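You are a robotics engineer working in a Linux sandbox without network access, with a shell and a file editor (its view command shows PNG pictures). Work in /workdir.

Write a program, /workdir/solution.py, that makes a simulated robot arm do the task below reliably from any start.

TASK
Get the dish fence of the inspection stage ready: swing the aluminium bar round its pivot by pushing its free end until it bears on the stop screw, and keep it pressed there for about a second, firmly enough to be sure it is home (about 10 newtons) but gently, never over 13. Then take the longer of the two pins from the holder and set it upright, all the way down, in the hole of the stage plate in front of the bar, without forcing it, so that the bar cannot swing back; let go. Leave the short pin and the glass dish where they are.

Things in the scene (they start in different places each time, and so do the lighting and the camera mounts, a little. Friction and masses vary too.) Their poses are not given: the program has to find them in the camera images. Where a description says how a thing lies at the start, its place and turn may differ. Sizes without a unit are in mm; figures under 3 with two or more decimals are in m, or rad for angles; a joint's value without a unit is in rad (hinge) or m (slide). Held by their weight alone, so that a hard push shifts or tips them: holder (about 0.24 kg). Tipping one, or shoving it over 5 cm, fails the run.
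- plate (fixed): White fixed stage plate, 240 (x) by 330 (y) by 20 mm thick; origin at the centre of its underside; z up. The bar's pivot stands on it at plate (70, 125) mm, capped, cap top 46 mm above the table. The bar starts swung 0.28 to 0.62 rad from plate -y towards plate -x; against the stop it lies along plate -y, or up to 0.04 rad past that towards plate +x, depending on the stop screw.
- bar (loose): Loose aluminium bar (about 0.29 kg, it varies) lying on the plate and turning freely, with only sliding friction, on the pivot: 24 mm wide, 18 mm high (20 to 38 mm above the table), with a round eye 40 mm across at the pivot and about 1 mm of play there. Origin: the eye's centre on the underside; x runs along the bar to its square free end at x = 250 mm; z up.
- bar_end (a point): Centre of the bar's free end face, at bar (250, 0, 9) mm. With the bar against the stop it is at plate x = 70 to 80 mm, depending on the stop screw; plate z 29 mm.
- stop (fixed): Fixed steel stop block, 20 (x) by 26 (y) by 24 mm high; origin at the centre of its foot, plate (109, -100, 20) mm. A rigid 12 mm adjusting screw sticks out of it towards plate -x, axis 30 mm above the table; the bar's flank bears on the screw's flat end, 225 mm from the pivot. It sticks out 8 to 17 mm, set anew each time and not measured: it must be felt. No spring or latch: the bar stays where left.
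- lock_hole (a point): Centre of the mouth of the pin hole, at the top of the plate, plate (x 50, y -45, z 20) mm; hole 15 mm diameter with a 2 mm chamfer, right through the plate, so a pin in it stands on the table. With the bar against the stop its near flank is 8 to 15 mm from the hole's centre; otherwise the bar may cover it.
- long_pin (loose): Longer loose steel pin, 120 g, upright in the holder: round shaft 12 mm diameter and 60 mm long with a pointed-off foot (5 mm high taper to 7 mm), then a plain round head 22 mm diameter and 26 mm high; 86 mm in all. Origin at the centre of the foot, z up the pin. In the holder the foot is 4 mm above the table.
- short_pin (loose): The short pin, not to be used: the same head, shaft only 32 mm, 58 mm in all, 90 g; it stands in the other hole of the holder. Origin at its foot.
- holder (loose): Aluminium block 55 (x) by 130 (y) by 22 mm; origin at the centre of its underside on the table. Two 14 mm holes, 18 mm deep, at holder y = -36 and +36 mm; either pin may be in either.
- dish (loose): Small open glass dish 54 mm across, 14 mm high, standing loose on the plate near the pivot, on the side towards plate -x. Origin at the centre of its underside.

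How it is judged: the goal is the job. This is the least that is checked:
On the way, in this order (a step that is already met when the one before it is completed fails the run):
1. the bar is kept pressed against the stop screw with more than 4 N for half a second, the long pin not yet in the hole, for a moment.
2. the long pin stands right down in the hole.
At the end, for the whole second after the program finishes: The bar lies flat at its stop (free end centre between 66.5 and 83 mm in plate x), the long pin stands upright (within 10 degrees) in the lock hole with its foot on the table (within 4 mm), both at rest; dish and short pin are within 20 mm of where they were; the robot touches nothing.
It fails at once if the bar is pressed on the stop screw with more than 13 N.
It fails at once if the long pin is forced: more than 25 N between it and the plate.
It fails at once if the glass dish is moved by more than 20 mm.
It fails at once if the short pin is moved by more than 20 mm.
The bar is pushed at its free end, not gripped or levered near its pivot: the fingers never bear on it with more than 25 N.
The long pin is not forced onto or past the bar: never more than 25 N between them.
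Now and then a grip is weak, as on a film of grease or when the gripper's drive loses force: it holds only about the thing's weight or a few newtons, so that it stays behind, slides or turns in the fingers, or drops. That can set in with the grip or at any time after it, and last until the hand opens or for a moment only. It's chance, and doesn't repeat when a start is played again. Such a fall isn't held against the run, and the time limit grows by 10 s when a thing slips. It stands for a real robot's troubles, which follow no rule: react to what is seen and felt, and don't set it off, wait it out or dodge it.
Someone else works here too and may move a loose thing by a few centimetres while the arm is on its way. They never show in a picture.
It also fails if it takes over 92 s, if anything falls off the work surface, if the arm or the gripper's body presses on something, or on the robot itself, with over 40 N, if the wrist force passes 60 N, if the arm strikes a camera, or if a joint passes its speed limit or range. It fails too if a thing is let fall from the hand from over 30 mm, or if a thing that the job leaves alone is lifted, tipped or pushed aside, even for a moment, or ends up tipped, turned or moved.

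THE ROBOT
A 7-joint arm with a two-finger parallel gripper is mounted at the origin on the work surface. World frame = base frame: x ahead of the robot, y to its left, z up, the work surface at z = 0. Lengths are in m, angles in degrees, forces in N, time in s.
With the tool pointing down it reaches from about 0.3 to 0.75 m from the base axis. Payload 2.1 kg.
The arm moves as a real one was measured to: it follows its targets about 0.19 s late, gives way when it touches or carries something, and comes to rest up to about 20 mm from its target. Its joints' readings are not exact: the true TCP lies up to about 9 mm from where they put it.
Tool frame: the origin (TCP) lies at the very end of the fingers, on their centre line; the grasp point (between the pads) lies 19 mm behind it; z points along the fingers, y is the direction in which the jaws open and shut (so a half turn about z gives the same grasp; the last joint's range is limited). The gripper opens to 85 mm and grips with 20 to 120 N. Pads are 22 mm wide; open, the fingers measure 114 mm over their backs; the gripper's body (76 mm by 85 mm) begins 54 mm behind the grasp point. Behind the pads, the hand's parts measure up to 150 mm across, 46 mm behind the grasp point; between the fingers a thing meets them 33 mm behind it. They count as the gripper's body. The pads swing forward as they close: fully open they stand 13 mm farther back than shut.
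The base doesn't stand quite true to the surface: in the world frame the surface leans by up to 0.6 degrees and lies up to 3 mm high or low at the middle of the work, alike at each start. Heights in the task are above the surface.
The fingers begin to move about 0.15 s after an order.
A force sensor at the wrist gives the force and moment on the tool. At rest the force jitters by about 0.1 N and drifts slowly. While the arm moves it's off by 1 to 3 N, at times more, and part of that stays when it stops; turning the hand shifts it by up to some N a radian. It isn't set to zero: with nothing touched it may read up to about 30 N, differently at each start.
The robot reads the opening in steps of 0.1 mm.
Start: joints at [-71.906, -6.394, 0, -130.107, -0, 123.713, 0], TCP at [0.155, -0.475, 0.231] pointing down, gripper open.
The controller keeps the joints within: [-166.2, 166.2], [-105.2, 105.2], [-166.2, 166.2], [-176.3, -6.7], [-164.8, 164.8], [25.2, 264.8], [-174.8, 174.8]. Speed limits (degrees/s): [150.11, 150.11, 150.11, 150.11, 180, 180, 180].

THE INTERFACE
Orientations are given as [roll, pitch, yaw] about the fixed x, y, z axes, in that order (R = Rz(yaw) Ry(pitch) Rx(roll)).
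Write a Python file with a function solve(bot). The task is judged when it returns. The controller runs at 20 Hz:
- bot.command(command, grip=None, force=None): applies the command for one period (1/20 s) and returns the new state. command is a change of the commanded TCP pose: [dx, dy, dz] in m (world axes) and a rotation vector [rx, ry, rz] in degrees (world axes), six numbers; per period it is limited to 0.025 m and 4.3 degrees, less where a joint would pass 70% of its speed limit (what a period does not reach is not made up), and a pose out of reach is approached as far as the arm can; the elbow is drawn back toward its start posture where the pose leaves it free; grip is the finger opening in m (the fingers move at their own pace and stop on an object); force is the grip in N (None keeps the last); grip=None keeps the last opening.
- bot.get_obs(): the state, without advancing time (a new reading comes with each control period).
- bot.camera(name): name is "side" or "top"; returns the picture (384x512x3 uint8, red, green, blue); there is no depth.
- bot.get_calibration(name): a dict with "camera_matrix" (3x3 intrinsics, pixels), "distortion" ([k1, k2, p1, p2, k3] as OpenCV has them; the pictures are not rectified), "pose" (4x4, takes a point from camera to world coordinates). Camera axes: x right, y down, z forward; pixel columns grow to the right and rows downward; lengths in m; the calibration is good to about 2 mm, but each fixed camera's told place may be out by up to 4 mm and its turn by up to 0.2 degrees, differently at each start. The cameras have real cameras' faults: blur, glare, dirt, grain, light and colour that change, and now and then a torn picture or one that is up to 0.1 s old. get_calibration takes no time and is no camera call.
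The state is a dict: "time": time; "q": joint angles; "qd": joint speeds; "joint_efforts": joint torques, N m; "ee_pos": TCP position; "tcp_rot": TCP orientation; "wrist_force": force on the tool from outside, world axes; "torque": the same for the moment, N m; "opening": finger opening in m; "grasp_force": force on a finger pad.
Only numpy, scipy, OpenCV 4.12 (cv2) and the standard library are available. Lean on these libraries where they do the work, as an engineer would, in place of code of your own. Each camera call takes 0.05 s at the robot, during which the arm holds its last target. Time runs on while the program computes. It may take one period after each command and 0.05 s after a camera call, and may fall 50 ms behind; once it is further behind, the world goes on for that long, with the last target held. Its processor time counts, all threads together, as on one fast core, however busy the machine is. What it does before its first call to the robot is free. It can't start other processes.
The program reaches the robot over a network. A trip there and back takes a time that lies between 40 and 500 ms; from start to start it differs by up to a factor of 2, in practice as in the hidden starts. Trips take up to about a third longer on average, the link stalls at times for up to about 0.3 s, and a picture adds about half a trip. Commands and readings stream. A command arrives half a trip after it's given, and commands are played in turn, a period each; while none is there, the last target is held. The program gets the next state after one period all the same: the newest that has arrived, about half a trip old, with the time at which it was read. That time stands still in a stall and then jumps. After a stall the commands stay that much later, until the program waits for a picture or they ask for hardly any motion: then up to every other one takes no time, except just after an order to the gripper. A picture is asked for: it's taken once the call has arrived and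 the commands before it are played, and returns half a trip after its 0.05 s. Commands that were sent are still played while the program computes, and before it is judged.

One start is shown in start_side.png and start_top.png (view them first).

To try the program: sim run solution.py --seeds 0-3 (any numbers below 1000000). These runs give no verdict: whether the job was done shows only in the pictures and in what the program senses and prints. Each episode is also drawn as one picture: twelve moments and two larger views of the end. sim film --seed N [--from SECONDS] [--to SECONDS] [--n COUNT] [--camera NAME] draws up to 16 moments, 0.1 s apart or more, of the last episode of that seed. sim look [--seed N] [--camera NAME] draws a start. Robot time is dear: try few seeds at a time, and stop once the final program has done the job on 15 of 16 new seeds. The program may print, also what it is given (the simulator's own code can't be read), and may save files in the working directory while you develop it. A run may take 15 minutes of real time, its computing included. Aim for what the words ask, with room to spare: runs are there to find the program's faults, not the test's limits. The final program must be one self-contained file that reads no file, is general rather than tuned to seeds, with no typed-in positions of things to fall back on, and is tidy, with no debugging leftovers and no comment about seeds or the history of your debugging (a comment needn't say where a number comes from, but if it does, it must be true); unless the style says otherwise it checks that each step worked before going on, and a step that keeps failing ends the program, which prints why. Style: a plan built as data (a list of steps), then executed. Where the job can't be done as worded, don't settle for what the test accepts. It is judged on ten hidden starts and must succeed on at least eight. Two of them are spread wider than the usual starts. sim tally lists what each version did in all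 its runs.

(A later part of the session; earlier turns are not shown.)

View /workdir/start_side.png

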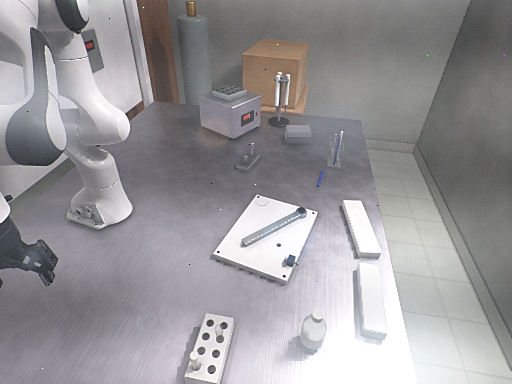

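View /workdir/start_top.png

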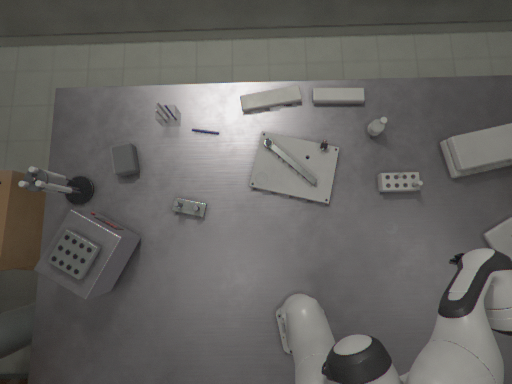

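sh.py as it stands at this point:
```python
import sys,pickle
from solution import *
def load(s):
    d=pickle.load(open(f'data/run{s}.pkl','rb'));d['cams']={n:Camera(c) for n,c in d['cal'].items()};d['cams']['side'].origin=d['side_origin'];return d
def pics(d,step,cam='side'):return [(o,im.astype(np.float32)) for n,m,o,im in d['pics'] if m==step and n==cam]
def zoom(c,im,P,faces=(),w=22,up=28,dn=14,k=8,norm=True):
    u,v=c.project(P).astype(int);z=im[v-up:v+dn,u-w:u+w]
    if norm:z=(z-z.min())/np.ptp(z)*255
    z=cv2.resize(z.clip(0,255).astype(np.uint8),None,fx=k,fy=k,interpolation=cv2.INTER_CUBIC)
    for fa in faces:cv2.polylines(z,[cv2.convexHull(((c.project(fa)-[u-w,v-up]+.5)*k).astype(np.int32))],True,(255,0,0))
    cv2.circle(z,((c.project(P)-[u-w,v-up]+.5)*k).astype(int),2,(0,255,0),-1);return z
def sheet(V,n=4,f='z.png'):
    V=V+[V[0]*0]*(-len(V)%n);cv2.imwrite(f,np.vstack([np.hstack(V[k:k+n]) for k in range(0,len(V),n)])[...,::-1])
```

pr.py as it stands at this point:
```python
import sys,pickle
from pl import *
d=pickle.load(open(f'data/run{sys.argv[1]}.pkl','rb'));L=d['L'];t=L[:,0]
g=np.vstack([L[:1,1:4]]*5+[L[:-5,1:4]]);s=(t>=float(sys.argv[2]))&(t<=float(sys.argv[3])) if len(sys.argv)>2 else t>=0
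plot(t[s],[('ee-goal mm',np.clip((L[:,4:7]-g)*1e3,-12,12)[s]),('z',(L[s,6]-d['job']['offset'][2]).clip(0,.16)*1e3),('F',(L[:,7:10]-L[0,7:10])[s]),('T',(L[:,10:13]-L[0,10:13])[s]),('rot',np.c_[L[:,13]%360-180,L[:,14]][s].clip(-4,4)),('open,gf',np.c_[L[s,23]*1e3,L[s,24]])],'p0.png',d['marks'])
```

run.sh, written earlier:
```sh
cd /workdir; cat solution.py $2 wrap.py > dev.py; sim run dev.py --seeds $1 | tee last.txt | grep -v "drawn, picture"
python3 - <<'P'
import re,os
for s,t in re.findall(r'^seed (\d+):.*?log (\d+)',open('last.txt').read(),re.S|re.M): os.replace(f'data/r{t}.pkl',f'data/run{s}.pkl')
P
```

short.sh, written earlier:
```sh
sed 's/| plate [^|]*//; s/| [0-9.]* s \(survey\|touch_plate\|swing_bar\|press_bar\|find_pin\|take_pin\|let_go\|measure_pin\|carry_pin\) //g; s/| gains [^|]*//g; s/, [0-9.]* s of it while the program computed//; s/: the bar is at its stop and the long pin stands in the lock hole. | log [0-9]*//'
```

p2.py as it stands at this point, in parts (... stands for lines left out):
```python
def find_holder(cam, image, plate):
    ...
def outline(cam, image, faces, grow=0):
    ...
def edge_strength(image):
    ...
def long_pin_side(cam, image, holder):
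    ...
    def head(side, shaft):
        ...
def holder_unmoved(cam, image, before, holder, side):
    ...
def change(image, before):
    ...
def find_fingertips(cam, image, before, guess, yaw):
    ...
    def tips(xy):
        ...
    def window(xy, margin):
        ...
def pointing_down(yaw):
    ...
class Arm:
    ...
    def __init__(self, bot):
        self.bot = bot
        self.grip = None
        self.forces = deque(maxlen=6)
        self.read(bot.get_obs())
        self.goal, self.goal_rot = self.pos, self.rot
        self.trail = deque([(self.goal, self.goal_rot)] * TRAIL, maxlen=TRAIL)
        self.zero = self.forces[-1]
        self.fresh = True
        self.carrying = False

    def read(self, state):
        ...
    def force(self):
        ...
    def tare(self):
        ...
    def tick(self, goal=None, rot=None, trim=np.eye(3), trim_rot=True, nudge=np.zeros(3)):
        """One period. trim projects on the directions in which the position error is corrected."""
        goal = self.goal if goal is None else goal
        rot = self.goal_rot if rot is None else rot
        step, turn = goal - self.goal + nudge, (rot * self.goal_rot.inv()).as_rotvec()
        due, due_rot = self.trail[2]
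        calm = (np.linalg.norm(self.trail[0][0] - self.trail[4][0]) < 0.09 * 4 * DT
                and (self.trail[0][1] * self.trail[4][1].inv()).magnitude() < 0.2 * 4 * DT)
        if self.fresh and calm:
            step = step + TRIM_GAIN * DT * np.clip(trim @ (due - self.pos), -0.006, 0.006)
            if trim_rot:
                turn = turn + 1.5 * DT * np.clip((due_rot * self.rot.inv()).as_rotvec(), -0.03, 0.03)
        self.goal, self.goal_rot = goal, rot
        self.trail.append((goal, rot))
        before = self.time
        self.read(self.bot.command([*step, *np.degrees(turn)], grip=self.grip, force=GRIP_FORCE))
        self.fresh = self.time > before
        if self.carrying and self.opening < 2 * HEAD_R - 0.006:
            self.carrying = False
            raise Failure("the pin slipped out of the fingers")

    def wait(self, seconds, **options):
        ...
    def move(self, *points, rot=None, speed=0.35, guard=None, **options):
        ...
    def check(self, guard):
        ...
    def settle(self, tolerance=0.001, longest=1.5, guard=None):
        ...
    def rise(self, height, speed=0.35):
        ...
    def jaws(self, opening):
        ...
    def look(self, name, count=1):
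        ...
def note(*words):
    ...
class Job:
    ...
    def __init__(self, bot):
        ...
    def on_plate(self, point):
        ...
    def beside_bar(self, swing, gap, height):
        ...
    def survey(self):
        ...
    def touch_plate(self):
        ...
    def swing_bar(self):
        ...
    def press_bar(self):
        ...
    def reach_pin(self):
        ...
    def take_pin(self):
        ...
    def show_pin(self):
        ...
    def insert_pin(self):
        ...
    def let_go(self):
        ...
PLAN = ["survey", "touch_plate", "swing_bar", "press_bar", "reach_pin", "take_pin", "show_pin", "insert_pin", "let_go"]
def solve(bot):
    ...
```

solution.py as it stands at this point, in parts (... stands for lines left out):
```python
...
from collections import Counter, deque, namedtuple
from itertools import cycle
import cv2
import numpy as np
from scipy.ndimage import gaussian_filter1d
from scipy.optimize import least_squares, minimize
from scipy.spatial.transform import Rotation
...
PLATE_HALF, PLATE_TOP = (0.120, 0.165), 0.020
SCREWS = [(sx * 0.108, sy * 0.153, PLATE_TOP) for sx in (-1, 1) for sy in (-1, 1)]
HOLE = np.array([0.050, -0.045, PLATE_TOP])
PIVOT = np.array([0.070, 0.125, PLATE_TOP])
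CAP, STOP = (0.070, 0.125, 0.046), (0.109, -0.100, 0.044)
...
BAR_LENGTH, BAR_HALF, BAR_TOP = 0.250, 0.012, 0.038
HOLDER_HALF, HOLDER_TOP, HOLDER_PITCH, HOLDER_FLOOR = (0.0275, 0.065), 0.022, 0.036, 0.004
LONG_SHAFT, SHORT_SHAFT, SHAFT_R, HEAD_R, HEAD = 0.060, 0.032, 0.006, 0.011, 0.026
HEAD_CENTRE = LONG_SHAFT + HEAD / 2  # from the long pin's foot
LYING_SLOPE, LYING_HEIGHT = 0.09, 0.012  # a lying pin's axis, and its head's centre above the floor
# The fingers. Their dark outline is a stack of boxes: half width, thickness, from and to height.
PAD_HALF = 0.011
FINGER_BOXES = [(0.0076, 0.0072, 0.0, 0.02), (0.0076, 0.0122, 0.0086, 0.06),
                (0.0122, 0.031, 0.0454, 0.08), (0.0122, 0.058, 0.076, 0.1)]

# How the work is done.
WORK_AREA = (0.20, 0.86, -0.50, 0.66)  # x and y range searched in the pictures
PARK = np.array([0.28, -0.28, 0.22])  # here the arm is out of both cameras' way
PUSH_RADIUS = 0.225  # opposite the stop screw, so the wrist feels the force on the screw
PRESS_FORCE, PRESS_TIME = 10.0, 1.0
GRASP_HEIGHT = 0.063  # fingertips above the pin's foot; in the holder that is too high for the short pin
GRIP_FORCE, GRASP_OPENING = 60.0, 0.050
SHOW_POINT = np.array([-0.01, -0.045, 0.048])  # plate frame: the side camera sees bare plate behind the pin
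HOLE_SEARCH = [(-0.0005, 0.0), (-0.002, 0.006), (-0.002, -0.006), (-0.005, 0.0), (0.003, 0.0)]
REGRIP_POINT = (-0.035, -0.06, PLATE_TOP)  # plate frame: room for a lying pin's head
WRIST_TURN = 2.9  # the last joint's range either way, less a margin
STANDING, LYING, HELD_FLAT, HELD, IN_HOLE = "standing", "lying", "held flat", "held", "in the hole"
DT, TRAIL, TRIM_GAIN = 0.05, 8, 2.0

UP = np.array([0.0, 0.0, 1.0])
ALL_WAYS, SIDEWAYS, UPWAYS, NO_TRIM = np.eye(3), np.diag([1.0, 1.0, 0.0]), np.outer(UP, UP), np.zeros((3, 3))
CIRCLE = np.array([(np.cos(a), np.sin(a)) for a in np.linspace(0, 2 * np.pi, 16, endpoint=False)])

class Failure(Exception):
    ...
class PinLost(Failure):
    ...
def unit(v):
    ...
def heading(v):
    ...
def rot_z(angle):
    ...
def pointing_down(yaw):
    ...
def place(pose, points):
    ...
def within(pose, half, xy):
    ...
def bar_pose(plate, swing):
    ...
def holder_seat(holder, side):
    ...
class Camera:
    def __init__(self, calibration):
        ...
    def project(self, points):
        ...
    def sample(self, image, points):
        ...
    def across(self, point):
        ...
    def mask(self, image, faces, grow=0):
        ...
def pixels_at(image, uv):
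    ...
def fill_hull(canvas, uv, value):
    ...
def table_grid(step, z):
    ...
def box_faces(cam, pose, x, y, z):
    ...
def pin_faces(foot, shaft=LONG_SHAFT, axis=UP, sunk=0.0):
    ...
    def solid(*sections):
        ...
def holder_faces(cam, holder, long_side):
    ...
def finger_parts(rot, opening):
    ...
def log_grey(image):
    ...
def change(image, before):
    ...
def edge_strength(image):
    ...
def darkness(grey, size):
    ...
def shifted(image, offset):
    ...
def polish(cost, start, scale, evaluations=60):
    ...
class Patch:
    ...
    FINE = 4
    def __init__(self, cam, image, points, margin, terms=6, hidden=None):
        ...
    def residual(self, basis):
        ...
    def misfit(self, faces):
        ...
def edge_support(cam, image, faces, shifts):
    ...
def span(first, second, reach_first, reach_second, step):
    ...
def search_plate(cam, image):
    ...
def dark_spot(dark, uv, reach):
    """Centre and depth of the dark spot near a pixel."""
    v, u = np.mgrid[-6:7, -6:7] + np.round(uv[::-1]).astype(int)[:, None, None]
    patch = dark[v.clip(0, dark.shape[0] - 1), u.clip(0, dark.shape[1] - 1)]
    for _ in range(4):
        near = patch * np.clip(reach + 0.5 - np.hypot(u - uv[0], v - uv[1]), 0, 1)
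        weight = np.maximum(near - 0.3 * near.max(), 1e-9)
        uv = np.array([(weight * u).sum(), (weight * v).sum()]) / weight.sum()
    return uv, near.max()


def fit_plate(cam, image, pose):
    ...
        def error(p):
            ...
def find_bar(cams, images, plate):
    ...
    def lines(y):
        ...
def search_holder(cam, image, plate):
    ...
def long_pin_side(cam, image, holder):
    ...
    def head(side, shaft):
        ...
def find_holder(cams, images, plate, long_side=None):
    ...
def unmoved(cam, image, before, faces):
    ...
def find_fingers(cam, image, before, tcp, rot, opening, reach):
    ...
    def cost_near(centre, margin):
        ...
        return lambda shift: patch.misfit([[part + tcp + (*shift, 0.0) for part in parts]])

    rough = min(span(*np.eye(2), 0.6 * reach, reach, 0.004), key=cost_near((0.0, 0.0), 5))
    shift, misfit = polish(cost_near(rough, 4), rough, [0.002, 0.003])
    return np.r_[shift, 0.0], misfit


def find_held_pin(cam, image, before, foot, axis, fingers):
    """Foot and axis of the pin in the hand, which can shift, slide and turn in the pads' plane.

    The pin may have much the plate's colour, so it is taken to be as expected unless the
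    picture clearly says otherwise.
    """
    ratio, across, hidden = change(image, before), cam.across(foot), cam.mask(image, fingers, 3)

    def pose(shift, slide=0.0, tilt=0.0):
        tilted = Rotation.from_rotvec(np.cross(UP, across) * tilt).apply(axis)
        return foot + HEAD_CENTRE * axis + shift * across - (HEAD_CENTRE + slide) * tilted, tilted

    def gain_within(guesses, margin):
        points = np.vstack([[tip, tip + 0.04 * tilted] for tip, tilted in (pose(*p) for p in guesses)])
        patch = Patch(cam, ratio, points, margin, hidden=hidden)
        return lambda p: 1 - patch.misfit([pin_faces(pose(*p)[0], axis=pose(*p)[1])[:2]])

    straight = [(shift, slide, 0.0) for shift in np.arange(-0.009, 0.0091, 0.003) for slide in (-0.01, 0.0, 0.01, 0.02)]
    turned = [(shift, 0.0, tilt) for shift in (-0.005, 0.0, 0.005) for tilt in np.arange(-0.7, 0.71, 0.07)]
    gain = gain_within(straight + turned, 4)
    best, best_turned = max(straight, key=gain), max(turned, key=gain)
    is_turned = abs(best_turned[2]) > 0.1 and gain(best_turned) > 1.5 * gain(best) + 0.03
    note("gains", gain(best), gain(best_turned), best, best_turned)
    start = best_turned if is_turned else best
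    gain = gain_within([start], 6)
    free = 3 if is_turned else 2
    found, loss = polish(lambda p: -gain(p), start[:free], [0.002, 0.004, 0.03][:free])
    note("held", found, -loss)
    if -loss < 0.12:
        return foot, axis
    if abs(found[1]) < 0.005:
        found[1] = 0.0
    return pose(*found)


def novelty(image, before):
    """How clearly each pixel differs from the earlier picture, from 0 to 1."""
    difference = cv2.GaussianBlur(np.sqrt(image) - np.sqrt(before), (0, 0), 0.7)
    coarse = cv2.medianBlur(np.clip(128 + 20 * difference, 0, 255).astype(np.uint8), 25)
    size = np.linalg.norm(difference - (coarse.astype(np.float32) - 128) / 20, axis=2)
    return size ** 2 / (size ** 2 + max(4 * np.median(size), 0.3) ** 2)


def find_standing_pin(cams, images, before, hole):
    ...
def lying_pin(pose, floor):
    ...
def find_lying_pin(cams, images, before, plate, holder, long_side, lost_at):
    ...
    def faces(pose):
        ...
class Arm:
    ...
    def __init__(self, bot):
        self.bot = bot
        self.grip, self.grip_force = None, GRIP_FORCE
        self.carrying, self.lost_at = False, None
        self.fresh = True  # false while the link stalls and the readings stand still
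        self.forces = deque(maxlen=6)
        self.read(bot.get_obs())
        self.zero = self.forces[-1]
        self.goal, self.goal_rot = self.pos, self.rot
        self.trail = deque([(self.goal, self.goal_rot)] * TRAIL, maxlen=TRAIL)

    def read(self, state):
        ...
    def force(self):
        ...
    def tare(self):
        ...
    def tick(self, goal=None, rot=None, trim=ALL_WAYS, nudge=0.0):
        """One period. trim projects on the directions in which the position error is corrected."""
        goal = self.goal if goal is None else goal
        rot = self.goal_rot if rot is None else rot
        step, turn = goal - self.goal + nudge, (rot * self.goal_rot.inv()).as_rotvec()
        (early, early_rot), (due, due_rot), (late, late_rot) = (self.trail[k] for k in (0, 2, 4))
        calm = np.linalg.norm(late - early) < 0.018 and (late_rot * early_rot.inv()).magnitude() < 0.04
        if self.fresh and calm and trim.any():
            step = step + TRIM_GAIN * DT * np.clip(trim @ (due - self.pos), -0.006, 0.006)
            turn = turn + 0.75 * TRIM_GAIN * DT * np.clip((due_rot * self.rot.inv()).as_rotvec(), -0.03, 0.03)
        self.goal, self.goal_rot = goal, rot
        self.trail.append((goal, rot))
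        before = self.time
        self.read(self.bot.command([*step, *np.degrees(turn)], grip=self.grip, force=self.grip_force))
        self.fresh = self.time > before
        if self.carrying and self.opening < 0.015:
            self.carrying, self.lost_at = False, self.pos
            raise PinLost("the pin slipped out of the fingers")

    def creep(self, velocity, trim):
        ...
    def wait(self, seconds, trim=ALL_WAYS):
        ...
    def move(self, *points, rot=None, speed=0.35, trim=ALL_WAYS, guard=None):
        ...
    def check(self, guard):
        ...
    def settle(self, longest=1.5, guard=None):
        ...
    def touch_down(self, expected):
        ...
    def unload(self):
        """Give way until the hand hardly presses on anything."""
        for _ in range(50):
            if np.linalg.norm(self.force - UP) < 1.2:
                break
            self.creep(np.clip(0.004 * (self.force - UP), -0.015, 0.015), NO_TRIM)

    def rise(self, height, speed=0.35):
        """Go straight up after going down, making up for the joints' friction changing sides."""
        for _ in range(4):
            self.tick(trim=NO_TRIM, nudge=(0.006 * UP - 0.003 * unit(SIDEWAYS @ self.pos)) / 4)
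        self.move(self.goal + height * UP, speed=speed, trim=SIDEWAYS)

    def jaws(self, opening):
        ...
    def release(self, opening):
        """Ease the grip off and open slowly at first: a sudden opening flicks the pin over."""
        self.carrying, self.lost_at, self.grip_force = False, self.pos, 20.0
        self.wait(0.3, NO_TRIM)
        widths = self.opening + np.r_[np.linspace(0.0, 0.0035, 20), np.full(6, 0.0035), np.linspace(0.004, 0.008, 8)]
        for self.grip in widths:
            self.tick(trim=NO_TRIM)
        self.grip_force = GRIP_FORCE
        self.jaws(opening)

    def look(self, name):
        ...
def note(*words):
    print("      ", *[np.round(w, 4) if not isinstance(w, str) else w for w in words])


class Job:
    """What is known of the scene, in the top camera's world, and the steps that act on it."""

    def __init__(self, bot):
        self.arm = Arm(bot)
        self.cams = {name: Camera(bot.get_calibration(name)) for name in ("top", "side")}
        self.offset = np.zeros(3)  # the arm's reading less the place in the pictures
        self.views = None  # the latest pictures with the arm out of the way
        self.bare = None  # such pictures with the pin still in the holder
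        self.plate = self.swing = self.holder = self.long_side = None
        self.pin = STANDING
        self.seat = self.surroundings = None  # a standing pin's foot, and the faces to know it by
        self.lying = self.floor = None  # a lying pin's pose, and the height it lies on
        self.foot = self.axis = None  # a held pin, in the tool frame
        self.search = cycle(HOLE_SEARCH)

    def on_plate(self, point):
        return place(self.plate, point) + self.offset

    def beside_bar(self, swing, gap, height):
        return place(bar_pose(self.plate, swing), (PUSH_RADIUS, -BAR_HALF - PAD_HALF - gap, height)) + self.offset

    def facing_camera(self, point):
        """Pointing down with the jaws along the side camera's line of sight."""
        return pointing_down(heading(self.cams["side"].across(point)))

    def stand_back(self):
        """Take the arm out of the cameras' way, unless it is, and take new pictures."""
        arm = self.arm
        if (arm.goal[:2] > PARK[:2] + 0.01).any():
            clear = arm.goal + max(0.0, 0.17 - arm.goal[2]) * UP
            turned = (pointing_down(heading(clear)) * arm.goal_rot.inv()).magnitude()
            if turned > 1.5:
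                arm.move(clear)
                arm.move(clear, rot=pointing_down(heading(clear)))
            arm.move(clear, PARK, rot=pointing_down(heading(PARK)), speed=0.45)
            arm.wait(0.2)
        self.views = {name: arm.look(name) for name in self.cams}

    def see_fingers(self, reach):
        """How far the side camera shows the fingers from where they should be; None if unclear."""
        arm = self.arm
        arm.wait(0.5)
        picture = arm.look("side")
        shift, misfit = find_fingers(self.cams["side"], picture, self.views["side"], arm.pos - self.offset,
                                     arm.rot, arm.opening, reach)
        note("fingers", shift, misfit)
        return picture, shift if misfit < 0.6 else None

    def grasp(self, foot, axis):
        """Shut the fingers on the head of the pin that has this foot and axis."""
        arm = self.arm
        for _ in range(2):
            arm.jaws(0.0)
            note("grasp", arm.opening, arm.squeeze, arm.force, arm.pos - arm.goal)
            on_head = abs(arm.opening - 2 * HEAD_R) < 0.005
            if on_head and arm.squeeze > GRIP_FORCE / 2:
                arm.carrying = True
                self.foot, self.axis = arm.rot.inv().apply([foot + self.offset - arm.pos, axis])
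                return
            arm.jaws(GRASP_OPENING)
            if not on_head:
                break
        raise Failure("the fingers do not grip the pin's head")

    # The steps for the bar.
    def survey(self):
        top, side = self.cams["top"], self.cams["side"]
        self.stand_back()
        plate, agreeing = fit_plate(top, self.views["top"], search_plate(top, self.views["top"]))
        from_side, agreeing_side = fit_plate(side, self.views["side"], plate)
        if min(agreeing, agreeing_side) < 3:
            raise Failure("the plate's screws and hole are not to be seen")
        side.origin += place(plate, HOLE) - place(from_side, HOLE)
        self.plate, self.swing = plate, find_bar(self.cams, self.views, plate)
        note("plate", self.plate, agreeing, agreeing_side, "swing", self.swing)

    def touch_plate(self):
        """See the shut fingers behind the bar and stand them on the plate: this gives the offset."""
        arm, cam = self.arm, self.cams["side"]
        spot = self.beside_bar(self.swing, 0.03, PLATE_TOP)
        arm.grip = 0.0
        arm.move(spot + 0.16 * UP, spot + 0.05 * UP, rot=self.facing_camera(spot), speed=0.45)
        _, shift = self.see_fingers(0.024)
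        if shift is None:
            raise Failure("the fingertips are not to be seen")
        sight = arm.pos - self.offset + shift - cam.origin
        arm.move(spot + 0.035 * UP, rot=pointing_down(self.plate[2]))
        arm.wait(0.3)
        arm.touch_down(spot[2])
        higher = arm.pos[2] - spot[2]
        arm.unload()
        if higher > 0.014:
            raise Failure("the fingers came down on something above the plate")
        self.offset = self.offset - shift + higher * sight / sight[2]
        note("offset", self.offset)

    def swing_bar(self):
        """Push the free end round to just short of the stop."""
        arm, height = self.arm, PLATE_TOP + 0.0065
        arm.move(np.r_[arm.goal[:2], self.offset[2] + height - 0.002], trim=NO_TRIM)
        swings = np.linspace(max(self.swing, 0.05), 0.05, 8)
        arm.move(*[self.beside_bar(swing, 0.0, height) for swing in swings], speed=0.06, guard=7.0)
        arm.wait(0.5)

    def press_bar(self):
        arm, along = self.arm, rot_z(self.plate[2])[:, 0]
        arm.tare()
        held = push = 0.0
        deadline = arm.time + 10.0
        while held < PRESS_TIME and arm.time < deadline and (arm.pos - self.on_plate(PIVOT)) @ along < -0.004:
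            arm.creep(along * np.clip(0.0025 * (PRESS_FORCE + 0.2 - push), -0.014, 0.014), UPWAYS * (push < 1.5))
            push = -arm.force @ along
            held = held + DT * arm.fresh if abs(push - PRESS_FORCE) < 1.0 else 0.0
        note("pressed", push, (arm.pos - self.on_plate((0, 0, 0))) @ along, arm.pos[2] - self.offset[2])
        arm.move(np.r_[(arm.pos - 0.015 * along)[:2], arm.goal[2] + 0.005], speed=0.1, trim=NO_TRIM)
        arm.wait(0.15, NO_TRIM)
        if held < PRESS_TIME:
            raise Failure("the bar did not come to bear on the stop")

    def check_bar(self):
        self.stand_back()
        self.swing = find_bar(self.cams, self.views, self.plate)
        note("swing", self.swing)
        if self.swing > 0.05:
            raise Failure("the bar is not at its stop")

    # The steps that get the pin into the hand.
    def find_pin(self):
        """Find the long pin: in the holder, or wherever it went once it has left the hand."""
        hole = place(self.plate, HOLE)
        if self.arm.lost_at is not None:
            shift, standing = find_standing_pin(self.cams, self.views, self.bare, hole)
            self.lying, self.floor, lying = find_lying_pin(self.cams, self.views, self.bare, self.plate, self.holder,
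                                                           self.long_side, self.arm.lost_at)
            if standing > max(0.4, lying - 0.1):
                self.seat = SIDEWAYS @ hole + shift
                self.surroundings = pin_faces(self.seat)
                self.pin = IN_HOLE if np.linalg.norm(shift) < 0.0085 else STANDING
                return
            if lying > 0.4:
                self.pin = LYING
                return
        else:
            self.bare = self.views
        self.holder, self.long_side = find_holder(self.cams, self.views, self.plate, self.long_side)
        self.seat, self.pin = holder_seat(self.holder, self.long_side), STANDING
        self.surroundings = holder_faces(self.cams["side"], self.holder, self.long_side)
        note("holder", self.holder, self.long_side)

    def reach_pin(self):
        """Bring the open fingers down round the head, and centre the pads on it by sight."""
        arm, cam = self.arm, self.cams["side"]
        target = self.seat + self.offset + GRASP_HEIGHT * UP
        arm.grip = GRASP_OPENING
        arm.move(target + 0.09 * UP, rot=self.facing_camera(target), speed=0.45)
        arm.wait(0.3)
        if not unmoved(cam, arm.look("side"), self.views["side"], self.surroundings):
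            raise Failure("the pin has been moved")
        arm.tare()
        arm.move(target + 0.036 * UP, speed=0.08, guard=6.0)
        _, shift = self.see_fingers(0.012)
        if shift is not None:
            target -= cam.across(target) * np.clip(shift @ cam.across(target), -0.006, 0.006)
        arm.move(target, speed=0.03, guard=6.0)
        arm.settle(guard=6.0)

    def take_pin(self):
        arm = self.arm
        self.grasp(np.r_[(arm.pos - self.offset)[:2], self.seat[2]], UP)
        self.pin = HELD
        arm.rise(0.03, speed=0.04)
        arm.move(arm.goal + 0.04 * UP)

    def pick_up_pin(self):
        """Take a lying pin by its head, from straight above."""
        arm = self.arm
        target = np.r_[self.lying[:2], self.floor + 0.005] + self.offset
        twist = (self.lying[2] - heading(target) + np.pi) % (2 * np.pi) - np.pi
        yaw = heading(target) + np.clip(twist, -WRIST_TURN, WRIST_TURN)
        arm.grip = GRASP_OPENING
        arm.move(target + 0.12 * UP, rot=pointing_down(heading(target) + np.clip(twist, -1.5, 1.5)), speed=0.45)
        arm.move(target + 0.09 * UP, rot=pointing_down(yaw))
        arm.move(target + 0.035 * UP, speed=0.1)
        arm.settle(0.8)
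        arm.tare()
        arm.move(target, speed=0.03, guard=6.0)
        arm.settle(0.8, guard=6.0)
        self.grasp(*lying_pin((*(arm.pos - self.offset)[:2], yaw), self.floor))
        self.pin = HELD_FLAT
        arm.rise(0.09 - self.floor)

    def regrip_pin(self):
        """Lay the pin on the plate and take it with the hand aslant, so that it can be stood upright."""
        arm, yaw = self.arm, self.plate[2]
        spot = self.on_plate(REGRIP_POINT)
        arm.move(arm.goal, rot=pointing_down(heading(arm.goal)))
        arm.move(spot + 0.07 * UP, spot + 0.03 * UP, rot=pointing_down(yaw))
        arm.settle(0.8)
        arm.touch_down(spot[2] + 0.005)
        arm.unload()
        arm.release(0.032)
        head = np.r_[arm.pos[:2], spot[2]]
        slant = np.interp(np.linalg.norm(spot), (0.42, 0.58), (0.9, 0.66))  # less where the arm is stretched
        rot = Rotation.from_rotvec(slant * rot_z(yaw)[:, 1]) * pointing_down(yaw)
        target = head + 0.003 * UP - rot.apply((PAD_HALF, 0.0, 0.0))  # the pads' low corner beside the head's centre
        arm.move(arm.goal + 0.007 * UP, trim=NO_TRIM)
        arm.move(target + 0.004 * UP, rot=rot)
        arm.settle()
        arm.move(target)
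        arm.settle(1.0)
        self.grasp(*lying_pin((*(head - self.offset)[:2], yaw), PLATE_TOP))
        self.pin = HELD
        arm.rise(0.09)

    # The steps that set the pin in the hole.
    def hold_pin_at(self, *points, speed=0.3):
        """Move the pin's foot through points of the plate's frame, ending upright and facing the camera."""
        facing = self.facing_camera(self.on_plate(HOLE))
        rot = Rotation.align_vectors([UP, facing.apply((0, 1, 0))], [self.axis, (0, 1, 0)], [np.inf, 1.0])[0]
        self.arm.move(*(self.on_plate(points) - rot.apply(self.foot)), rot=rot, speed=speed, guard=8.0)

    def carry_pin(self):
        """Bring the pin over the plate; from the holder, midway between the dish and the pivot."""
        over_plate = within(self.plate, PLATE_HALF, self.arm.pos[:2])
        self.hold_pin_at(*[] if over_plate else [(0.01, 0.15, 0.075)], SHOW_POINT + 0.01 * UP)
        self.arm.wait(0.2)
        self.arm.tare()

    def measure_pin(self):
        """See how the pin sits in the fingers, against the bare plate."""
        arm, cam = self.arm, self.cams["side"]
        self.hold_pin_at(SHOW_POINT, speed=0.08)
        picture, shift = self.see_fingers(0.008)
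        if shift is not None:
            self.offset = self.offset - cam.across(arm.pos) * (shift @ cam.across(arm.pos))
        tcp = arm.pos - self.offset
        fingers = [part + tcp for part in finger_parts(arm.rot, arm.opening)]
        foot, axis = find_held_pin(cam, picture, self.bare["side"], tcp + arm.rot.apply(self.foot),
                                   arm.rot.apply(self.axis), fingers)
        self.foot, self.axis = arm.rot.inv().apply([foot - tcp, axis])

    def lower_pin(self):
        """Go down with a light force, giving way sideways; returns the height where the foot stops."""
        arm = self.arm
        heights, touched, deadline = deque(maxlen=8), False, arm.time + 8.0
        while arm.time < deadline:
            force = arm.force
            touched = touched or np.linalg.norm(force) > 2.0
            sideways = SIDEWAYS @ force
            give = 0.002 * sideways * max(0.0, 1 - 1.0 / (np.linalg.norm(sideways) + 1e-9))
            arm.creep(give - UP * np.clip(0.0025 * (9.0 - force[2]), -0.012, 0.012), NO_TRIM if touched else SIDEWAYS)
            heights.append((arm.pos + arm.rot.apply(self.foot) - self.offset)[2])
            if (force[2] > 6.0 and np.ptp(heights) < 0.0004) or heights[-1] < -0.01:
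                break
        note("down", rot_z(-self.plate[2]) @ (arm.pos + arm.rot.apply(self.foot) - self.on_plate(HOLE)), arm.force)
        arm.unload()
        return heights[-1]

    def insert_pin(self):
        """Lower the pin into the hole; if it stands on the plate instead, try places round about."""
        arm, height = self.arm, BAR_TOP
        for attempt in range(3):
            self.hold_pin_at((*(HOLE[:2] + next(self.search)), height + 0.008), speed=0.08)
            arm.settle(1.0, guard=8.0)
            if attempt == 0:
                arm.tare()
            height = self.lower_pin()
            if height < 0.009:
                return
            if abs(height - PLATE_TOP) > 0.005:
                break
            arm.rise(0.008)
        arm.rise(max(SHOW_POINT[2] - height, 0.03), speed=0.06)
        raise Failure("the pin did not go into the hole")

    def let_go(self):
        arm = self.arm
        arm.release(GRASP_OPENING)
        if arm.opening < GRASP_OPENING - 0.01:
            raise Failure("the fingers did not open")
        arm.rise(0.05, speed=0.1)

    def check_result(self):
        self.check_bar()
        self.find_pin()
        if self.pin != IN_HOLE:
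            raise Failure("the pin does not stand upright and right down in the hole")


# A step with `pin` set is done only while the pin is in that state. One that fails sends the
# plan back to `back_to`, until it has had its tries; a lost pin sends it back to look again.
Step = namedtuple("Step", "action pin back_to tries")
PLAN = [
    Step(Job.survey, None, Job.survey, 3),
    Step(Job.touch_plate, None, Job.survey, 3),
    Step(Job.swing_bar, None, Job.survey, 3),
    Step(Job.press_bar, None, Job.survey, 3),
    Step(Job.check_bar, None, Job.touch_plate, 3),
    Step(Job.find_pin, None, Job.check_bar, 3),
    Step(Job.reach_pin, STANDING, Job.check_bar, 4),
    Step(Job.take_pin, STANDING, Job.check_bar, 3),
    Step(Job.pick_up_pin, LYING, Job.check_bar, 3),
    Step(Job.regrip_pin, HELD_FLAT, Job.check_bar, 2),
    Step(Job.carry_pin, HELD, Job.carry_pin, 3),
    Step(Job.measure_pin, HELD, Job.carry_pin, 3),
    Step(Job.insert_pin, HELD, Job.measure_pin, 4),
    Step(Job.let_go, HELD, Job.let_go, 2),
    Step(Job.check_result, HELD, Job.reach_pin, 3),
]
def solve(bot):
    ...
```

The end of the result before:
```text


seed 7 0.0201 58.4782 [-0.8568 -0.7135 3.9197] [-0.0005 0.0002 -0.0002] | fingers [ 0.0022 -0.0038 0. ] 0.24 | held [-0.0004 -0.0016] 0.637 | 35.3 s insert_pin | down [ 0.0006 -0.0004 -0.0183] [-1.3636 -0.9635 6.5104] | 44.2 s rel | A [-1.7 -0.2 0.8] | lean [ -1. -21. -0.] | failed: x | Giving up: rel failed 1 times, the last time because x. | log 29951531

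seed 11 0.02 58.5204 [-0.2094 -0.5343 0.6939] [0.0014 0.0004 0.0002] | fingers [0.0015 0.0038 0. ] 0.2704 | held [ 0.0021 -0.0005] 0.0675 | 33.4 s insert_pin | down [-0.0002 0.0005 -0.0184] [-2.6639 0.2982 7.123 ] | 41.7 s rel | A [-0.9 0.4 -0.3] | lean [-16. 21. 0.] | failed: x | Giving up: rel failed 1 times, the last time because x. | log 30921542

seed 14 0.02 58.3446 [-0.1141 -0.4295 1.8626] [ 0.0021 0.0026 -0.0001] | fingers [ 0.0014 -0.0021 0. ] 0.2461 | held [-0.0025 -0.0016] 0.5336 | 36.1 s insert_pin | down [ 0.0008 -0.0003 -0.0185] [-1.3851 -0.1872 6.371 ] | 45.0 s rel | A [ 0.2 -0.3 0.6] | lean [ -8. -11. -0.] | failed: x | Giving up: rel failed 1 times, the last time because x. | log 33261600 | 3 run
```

```bash
cd /workdir; python3 -c "
from sh import *
d=load(5);c=d['cams']['side'];off=d['job']['offset'];V=[]
P=pics(d,'reach_pin')[3:]+pics(d,'measure_pin')
for k in (0,3,6):
    o=P[k][0];im=np.mean([p[1] for p in P[k:k+3]],0);R=Rotation.from_euler('xyz',o['tcp_rot'],degrees=True);t=o['ee_pos']-off
    V.append(zoom(c,im,t,[pin_faces(t+R.apply([0,0,.063]),axis=R.apply(-UP))[0]]+[p+t for p in finger_parts(R,o['opening'])][2:4],up=20,dn=22,w=18,k=16));print(o['tcp_rot'],o['ee_pos'])
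sheet(V,3)"; python3 pr.py 5 29 77
```

View /workdir/z.png

```text
[ 1.79439398e+02 -5.95591505e-02  1.13262088e+01] [0.40311175 0.44735288 0.10223065]
[-179.70193202   -0.23381672    4.09237693] [0.51476724 0.06579232 0.11686455]
[-179.47088862   -0.45008401   94.407197  ] [0.50699986 0.06884726 0.11567823]
```

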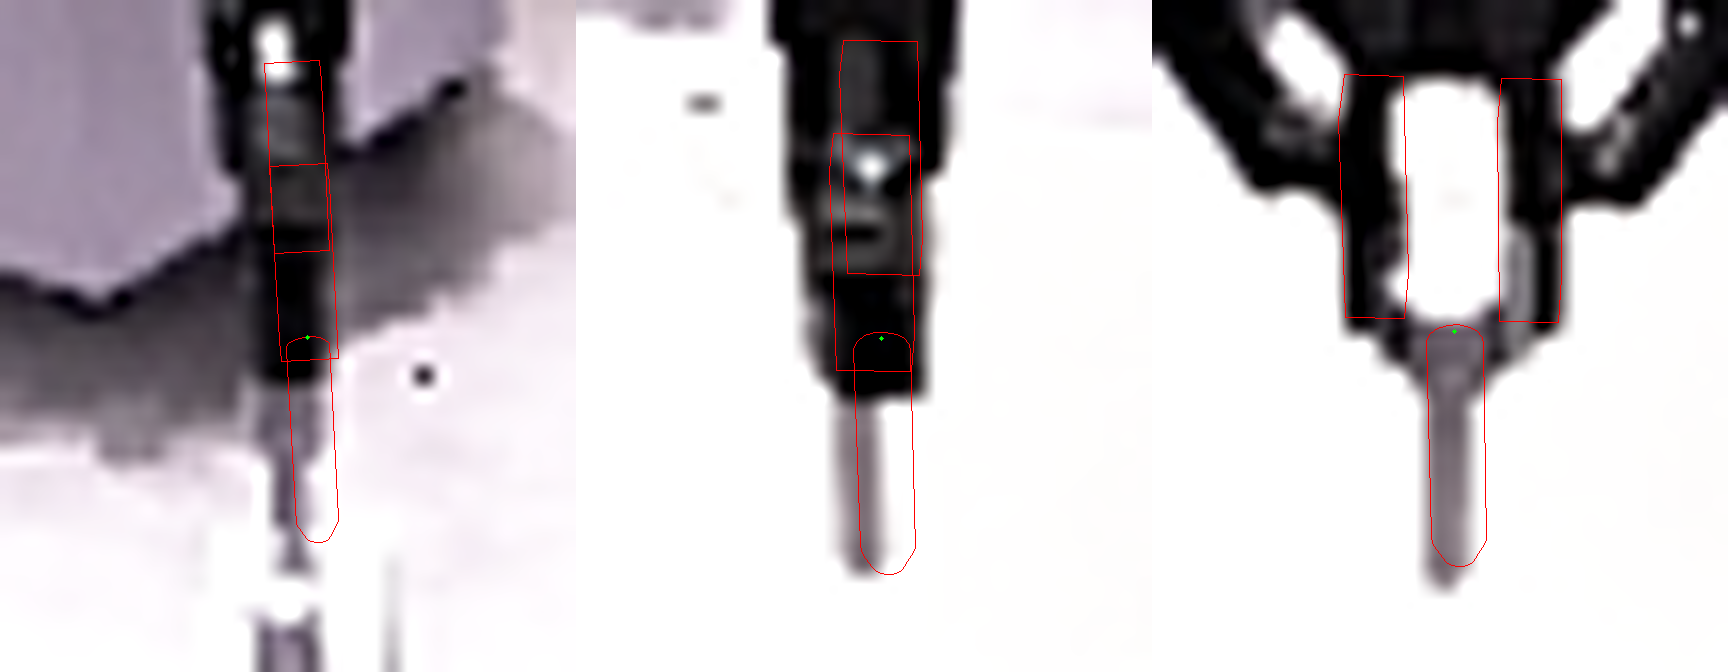

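```bash
cd /workdir; cat > x5.py <<'E'

def turn(job):
    f=job.facing_camera
    job.facing_camera=lambda p:Rotation.from_rotvec(np.pi/2*UP)*f(p)
    job.hold_pin_at(SHOW_POINT)
def rel(job):
    arm=job.arm;hole=place(job.plate,HOLE);cam=job.cams['side'];a=cam.across(hole)
    p=arm.pos.copy();arm.release(.04);arm.goal=p;arm.settle(2)
    for dl in (0,2,-2,3,-3,4,-4,5,-5,6,-6):
        arm.move(p+a*dl*1e-3);arm.settle(1.5)
        for arm.grip in np.r_[np.linspace(.04,.0235,12),[.0235]*6]:arm.tick(trim=NO_TRIM)
        at=(arm.pos-p)@a*1e3;w=arm.opening
        for arm.grip in np.linspace(.0235,.04,18):arm.tick(trim=NO_TRIM)
        arm.wait(.3,NO_TRIM)
        im=arm.bot.camera('side').astype(np.float32);print(dl,round(at,1),round(w,4),round(arm.time))
        if arm.time>87:break
    raise Failure('x')
PLAN[-3:]=[Step(turn,None,Job.survey,1),PLAN[-3],Step(rel,None,Job.survey,1)]
E
bash run.sh 14 x5.py | bash short.sh | sed 's/.*insert_pin//'; python3 -c "
from sh import *
V=[]
for s in (14,):
    d=load(s);c=d['cams']['side'];h=place(d['job']['plate'],HOLE)
    for o,im in pics(d,'rel'):V.append(zoom(c,im,h,pin_faces(h*[1,1,0])[2:],w=14,up=26,dn=6,k=10))
sheet(V,6)"
```

View /workdir/z.png

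```text


 | down [ 0.001 0.0003 -0.0185] [-0.9169 0.4344 6.5181] | 47.0 s rel | 0 0.3 0.0235 53 | 2 0.3 0.0235 57 | -2 -1.0 0.0235 60 | 3 3.9 0.0235 63 | -3 -4.7 0.0235 67 | 4 5.0 0.0235 71 | -4 -6.0 0.0235 75 | 5 7.2 0.0235 79 | -5 -6.8 0.0235 83 | 6 8.8 0.0235 87 | -6 -8.7 0.0235 91 | failed: x | Giving up: rel failed 1 times, the last time because x. | log 33261600 | 1 run
```

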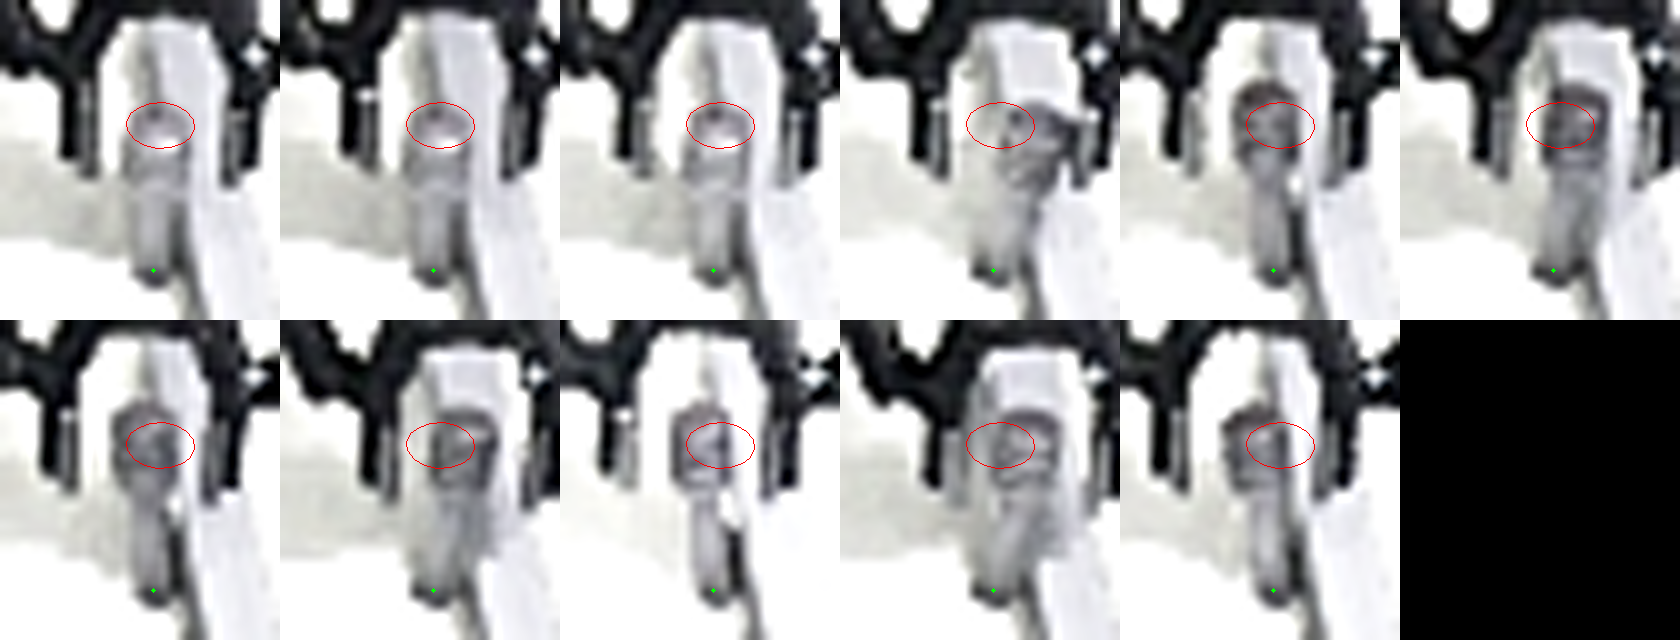

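```bash
cd /workdir; python3 - <<'E'
s=open('solution.py').read()
def rep(a,b,n=1):
    global s
    assert s.count(a)>=1,a
    s=s.replace(a,b)
def between(a,b,new):
    global s
    i=s.index(a);j=s.index(b,i);s=s[:i]+new+s[j:]
between("def find_held_pin","def novelty",'''def find_held_pin(cam, image, before, foot, axis, fingers, jaws_across):
    """Foot and axis of the pin in the hand, as expected unless its shaft shows clearly elsewhere.

    Between the jaws the head is centred, so a shaft off to the side means the pin sits askew;
    along the pads it means that the whole pin is off to the side.
    """
    ratio, across, hidden = change(image, before), cam.across(foot), cam.mask(image, fingers, 3)
    head = foot + HEAD_CENTRE * axis

    def pose(aside, slide):
        if jaws_across:
            askew = unit(0.05 * axis - aside * across)
            return head - (HEAD_CENTRE + slide) * askew, askew
        return foot + aside * across - slide * axis, axis

    def misfit_within(guesses, margin):
        points = np.vstack([[tip, tip + 0.04 * up] for tip, up in (pose(*p) for p in guesses)])
        patch = Patch(cam, ratio, points, margin, hidden=hidden)
        return lambda p: patch.misfit([pin_faces(pose(*p)[0], axis=pose(*p)[1])[:1]])

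    guesses = [(aside, slide) for aside in np.arange(-0.009, 0.0091, 0.003) for slide in (-0.01, 0.0, 0.01, 0.02)]
    rough = min(guesses, key=misfit_within(guesses, 4))
    (aside, slide), misfit = polish(misfit_within([rough], 5), rough, [0.002, 0.004])
    note("held", aside, slide, misfit)
    if misfit > 0.85:
        return foot, axis
    seen_foot, seen_axis = pose(aside, slide if abs(slide) > 0.007 else 0.0)
    return seen_foot, seen_axis if abs(aside) > 0.0015 else axis


''')
rep('STANDING, LYING, HELD_FLAT, HELD, IN_HOLE = "standing", "lying", "held flat", "held", "in the hole"','''STANDING, LEANING, LYING, IN_HOLE = "standing", "leaning in the hole", "lying", "upright in the hole"
HELD_FLAT, HELD, SEATED, LET_GO = "held flat", "held", "held in the hole", "let go"''')
between("    def facing_camera","    def see_fingers",'''    def facing_camera(self, point, turn=0.0):
        """Pointing down with the jaws along the side camera's line of sight, then turned."""
        return pointing_down(heading(self.cams["side"].across(point)) + turn)

    def stand_back(self):
        """Take the arm out of the cameras' way, unless it is, and take new pictures."""
        arm = self.arm
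        if (arm.goal[:2] > PARK[:2] + 0.01).any():
            clear = arm.goal + max(0.0, 0.17 - arm.goal[2]) * UP
            unwound = pointing_down(heading(clear))
            if (unwound * arm.goal_rot.inv()).magnitude() > 2.0 or arm.rot.apply(UP)[2] > -0.9:
                arm.move(clear)
                arm.move(clear, rot=unwound)
            arm.move(clear, PARK, rot=pointing_down(PARK_YAW), speed=0.45)
            arm.wait(0.2)
        self.views = {name: arm.look(name) for name in self.cams}

''')
rep("PARK = np.array([0.28, -0.28, 0.22])","PARK, PARK_YAW = np.array([0.28, -0.28, 0.22]), 0.4")
rep("                arm.carrying = True\n","                arm.carrying, self.jaw_line = True, arm.goal_rot.apply((0, 1, 0))\n")
rep("        self.search = cycle","        self.jaw_line = None  # the direction that the jaws keep while they hold it\n        self.search = cycle")
between("            shift, standing = find_standing_pin","        else:\n            self.bare",'''            shift, clarity = find_standing_pin(self.cams, self.views, self.bare, hole)
            if clarity > 0.55:
                self.seat = SIDEWAYS @ hole + shift
                self.surroundings = pin_faces(self.seat)
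                self.pin = STANDING if shift[2] > 0 else LEANING if np.linalg.norm(shift) > 0.008 else IN_HOLE
                return
            self.lying, self.floor, clarity = find_lying_pin(self.cams, self.views, self.bare, self.plate,
                                                             self.holder, self.long_side, self.arm.lost_at)
            if clarity > 0.5:
                self.pin = LYING
                return
''')
rep('''centre the pads on it by sight."""''','''centre them on it by sight.

        The jaws lie across the line of sight, because that is the way the camera measures well and
        a pin that the jaws pull to one side stays askew in them.
        """''')
rep("rot=self.facing_camera(target), speed=0.45","rot=self.facing_camera(target, np.pi / 2), speed=0.45")
rep('''        facing = self.facing_camera(self.on_plate(HOLE))
        rot = Rotation.align_vectors([UP, facing.apply((0, 1, 0))],''','''        rot = Rotation.align_vectors([UP, self.jaw_line],''')
rep("ending upright and facing the camera","ending upright")
rep("arm.rot.apply(self.axis), fingers)","arm.rot.apply(self.axis), fingers, abs(self.jaw_line @ cam.across(tcp)) > 0.7)")
rep("if (force[2] > 6.0 and np.ptp(heights) < 0.0004) or","if (force[2] > (3.5 if heights[-1] < 0.008 else 6.5) and np.ptp(heights) < 0.0004) or")
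rep("            if height < 0.009:\n                return","            if height < 0.009:\n                self.pin = SEATED\n                return")
rep('''    def let_go(self):''','''    def right_pin(self):
        """Take a pin that leans in the hole as it is, with the pads along its lean, and stand it up."""
        arm = self.arm
        lean = self.seat - SIDEWAYS @ place(self.plate, HOLE)
        axis = unit(lean + 0.075 * UP)
        head = place(self.plate, (*HOLE[:2], PLATE_TOP / 2)) + (HEAD_CENTRE - PLATE_TOP / 2) * axis
        target = SIDEWAYS @ head + GRASP_HEIGHT * UP + self.offset
        arm.grip = GRASP_OPENING
        arm.move(target + 0.09 * UP, target + 0.04 * UP, rot=pointing_down((heading(lean) + 1.0) % np.pi - 1.0), speed=0.45)
        arm.settle(0.8)
        arm.tare()
        arm.move(target, speed=0.03, guard=6.0)
        arm.settle(guard=6.0)
        self.grasp(head - HEAD_CENTRE * axis, axis)
        self.pin = HELD
        self.hold_pin_at((*HOLE[:2], 0.004), speed=0.015)
        arm.settle(1.0, guard=10.0)
        if self.lower_pin() > 0.009:
            raise Failure("the pin did not go down again")
        self.pin = SEATED

    def let_go(self):''')
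rep('''did not open")
''','''did not open")
        self.pin = LET_GO
''')
rep('''    Step(Job.let_go, HELD, Job.let_go, 2),
    Step(Job.check_result, HELD, Job.reach_pin, 3),''','''    Step(Job.right_pin, LEANING, Job.check_bar, 3),
    Step(Job.let_go, SEATED, Job.let_go, 2),
    Step(Job.check_result, LET_GO, Job.reach_pin, 4),''')
rep('''            if np.linalg.norm(self.force - UP) < 1.2:
                break
            self.creep(np.clip(0.004 * (self.force - UP), -0.015, 0.015), NO_TRIM)''','''            excess = self.force - 2.0 * UP
            if np.linalg.norm(SIDEWAYS @ excess) < 1.2 and excess[2] < 1.0:
                break
            self.creep(np.clip(0.004 * excess, -0.015, 0.015), NO_TRIM)''')
rep('''        self.carrying, self.lost_at, self.grip_force = False, self.pos, 20.0
        self.wait(0.3, NO_TRIM)
        widths = self.opening + np.r_[np.linspace(0.0, 0.0035, 20), np.full(6, 0.0035), np.linspace(0.004, 0.008, 8)]
        for self.grip in widths:
            self.tick(trim=NO_TRIM)
        self.grip_force = GRIP_FORCE
''','''        self.carrying, self.lost_at = False, self.pos
        for self.grip in self.opening + np.r_[np.linspace(0.0, 0.004, 20), np.linspace(0.004, 0.008, 8)]:
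            self.tick(trim=NO_TRIM)
''')
rep("force=self.grip_force))","force=GRIP_FORCE))");rep("self.grip, self.grip_force = None, GRIP_FORCE","self.grip = None")
rep('"""Ease the grip off and open slowly at first: a sudden opening flicks the pin over."""','"""Open slowly at first, so that the pin settles without a kick."""')
rep("        self.move(self.goal + height * UP, speed=speed, trim=SIDEWAYS)","        self.move(self.goal + height * UP, speed=speed, trim=SIDEWAYS)")
rep('''        for _ in range(4):
            self.tick(trim=NO_TRIM, nudge=(0.006 * UP - 0.003 * unit(SIDEWAYS @ self.pos)) / 4)
''','''        self.restart()
        for _ in range(4):
            self.tick(trim=NO_TRIM, nudge=(0.006 * UP - 0.003 * unit(SIDEWAYS @ self.pos)) / 4)
''')
rep('''    def rise(self''','''    def restart(self):
        """Make the place where the arm stands its goal, without moving it."""
        self.goal = self.pos
        self.trail.extend([(self.goal, self.goal_rot)] * TRAIL)

    def rise(self''')
open('solution.py','w').write(s)
E
bash run.sh 5,7,11,13,14,15 | bash short.sh | sed 's/| fingers [^|]*| offset/| offset/;s/| swing [^|]*//g'
```

```text


seed 5: ran (85.03 s) |  {'wrist_N': 11.28, 'joint_speed': 0.38} | offset [ 0.0052 -0.0109 0.0039] | pressed 10.0103 0.0526 0.0275 | 18.3 s check_bar | share 1.328 | holder [0.3994 0.4195 0.1367] 1 | 21.5 s reach_pin | match 0.9546 0.9546 | fingers [-0.0042 -0.0045 0. ] 0.6424 | grasp 0.02 58.744 [-0.3332 -0.7446 0.9843] [ 0.0015 0.0018 -0.0002] | fingers [ 0.0011 -0.0037 0. ] 0.4964 | held 0.0024 -0.0037 0.3655 | 37.3 s insert_pin | down [-0.0006 -0.0012 -0.0183] [-0.4164 -1.5777 4.1912] | 48.7 s check_result | standing [ 0. -0.021 0. ] [0.9436 0.7834] 0.5618 | failed: the pin does not stand upright and right down in the hole | 51.8 s right_pin | grasp 0.0 0.0 [-0.0643 -0.1071 -0.3578] [0.0058 0.0003 0.0013] | failed: the fingers do not grip the pin's head | 60.4 s check_bar | standing [ 0. -0.02 0. ] [0.9577 0.8336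] 0.5639 | 63.6 s right_pin | grasp 0.0 0.0 [-0.0089 -0.022 -0.1717] [ 0.0015 0.0002 -0.0005] | failed: the fingers do not grip the pin's head | 72.0 s check_bar | standing [-0.001 -0.02 0. ] [0.9473 0.8516] 0.5668 | 75.1 s right_pin | grasp 0.0 0.0 [-0.284 0.1991 0.2578] [ 0.0013 0.0002 -0.0021] | failed: the fingers do not grip the pin's head | Giving up: right_pin failed 3 times, the last time because the fingers do not grip the pin's head. | log 31121740

seed 7: ran (51.63 s) |  {'wrist_N': 11.28, 'joint_speed': 0.36} | offset [ 0.0047 -0.0076 0.004 ] | pressed 10.2148 0.046 0.0268 | 17.3 s check_bar | share 0.8006 | holder [ 0.4786 0.3901 -0.4178] 1 | 20.4 s reach_pin | match 0.9977 0.9977 | fingers [-0.0035 -0.003 0. ] 0.5274 | grasp 0.02 58.6095 [-0.8156 -0.8155 1.4468] [0.0005 0.0008 0.0004] | fingers [0.0012 0.0002 0. ] 0.5699 | held -0.0001 -0.003 0.3509 | 35.7 s insert_pin | down [-0.0001 -0.0012 -0.0184] [-1.1284 -1.5326 4.2387] | 47.2 s check_result | standing [0.002 0. 0. ] [0.8159 0.9718] 0.4982 | Done

seed 11: ran (51.48 s) |  {'wrist_N': 11.3, 'joint_speed': 0.43} | offset [ 0.0091 -0.0073 0.0045] | pressed 9.8352 0.0417 0.0276 | 16.6 s check_bar | share -0.128 | holder [0.3648 0.2972 0.7043] -1 | 19.1 s reach_pin | match 0.9385 0.9385 | fingers [-0.0008 0.0023 0. ] 0.4754 | grasp 0.02 58.7218 [-0.5753 -0.712 1.0188] [ 0.0011 -0. 0.0006] | fingers [0.0027 0.0006 0. ] 0.4899 | held 0.0018 -0.001 0.7939 | 33.5 s insert_pin | down [ 0.0007 0.0005 -0.0183] [-0.803 0.1191 4.4164] | 44.5 s check_result | standing [ 0. -0.003 0. ] [0.7785 0.7789] 0.8057 | Done

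seed 13: ran (54.78 s) |  {'wrist_N': 11.26, 'joint_speed': 0.36} | offset [ 0.0005 -0.0094 0.004 ] | pressed 10.0625 0.0462 0.0274 | 18.6 s check_bar | share 0.0356 | holder [0.465 0.4838 0.3509] -1 | 22.2 s reach_pin | match 0.9941 0.9941 | fingers [-0.0039 0.0008 0. ] 0.2869 | grasp 0.02 58.5644 [-0.4965 -0.7782 1.6537] [ 0.002 0.0023 -0.0004] | fingers [ 0.0014 -0.0013 0. ] 0.4316 | held 0.0004 -0.0015 0.3437 | 38.3 s insert_pin | down [-0.0005 -0.0007 -0.0182] [-0.792 -1.0841 4.0117] | 49.9 s check_result | standing [0.001 0.004 0. ] [0.5299 0.936 ] 0.7702 | Done

seed 14: ran (51.67 s) |  {'wrist_N': 11.51, 'joint_speed': 0.33} | offset [ 0.0042 -0.012 0.0044] | pressed 9.9466 0.0509 0.0284 | 17.4 s check_bar | share -0.0732 | holder [0.42 0.3128 0.2155] -1 | 20.6 s reach_pin | match 0.9893 0.9893 | fingers [-0.0013 -0.004 0. ] 0.403 | grasp 0.02 58.5524 [-0.4475 -1.0168 1.8915] [ 0.0025 0.0014 -0.0002] | fingers [0.0008 0.0011 0. ] 0.5699 | held -0.0016 -0.0027 0.4572 | 36.0 s insert_pin | down [ 0.0001 -0.0003 -0.0184] [-1.5001 -0.3521 4.231 ] | 47.0 s check_result | standing [0.001 0.002 0. ] [0.7421 0.8807] 0.547 | Done

seed 15: ran (50.2 s) |  {'wrist_N': 11.55, 'joint_speed': 0.44} | offset [ 0.0031 -0.0075 0.0044] | pressed 9.8699 0.0495 0.0276 | 17.1 s check_bar | share 0.5376 | holder [ 0.3498 0.3274 -0.0526] 1 | 19.7 s reach_pin | match 0.9944 0.9944 | fingers [-0.0006 -0.0053 0. ] 0.5151 | grasp 0.02 58.6706 [-1.0665 -1.0868 1.9247] [0.0018 0.0006 0.0001] | fingers [0.0014 0.0012 0. ] 0.4725 | held 0.0008 -0.0018 0.691 | 34.9 s insert_pin | down [ 0.0003 -0.0008 -0.018 ] [-0.761 -1.1209 4.5074] | 45.8 s check_result | standing [0.001 0.001 0. ] [0.865 0.9801] 0.3949 | Done | 6 run
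```

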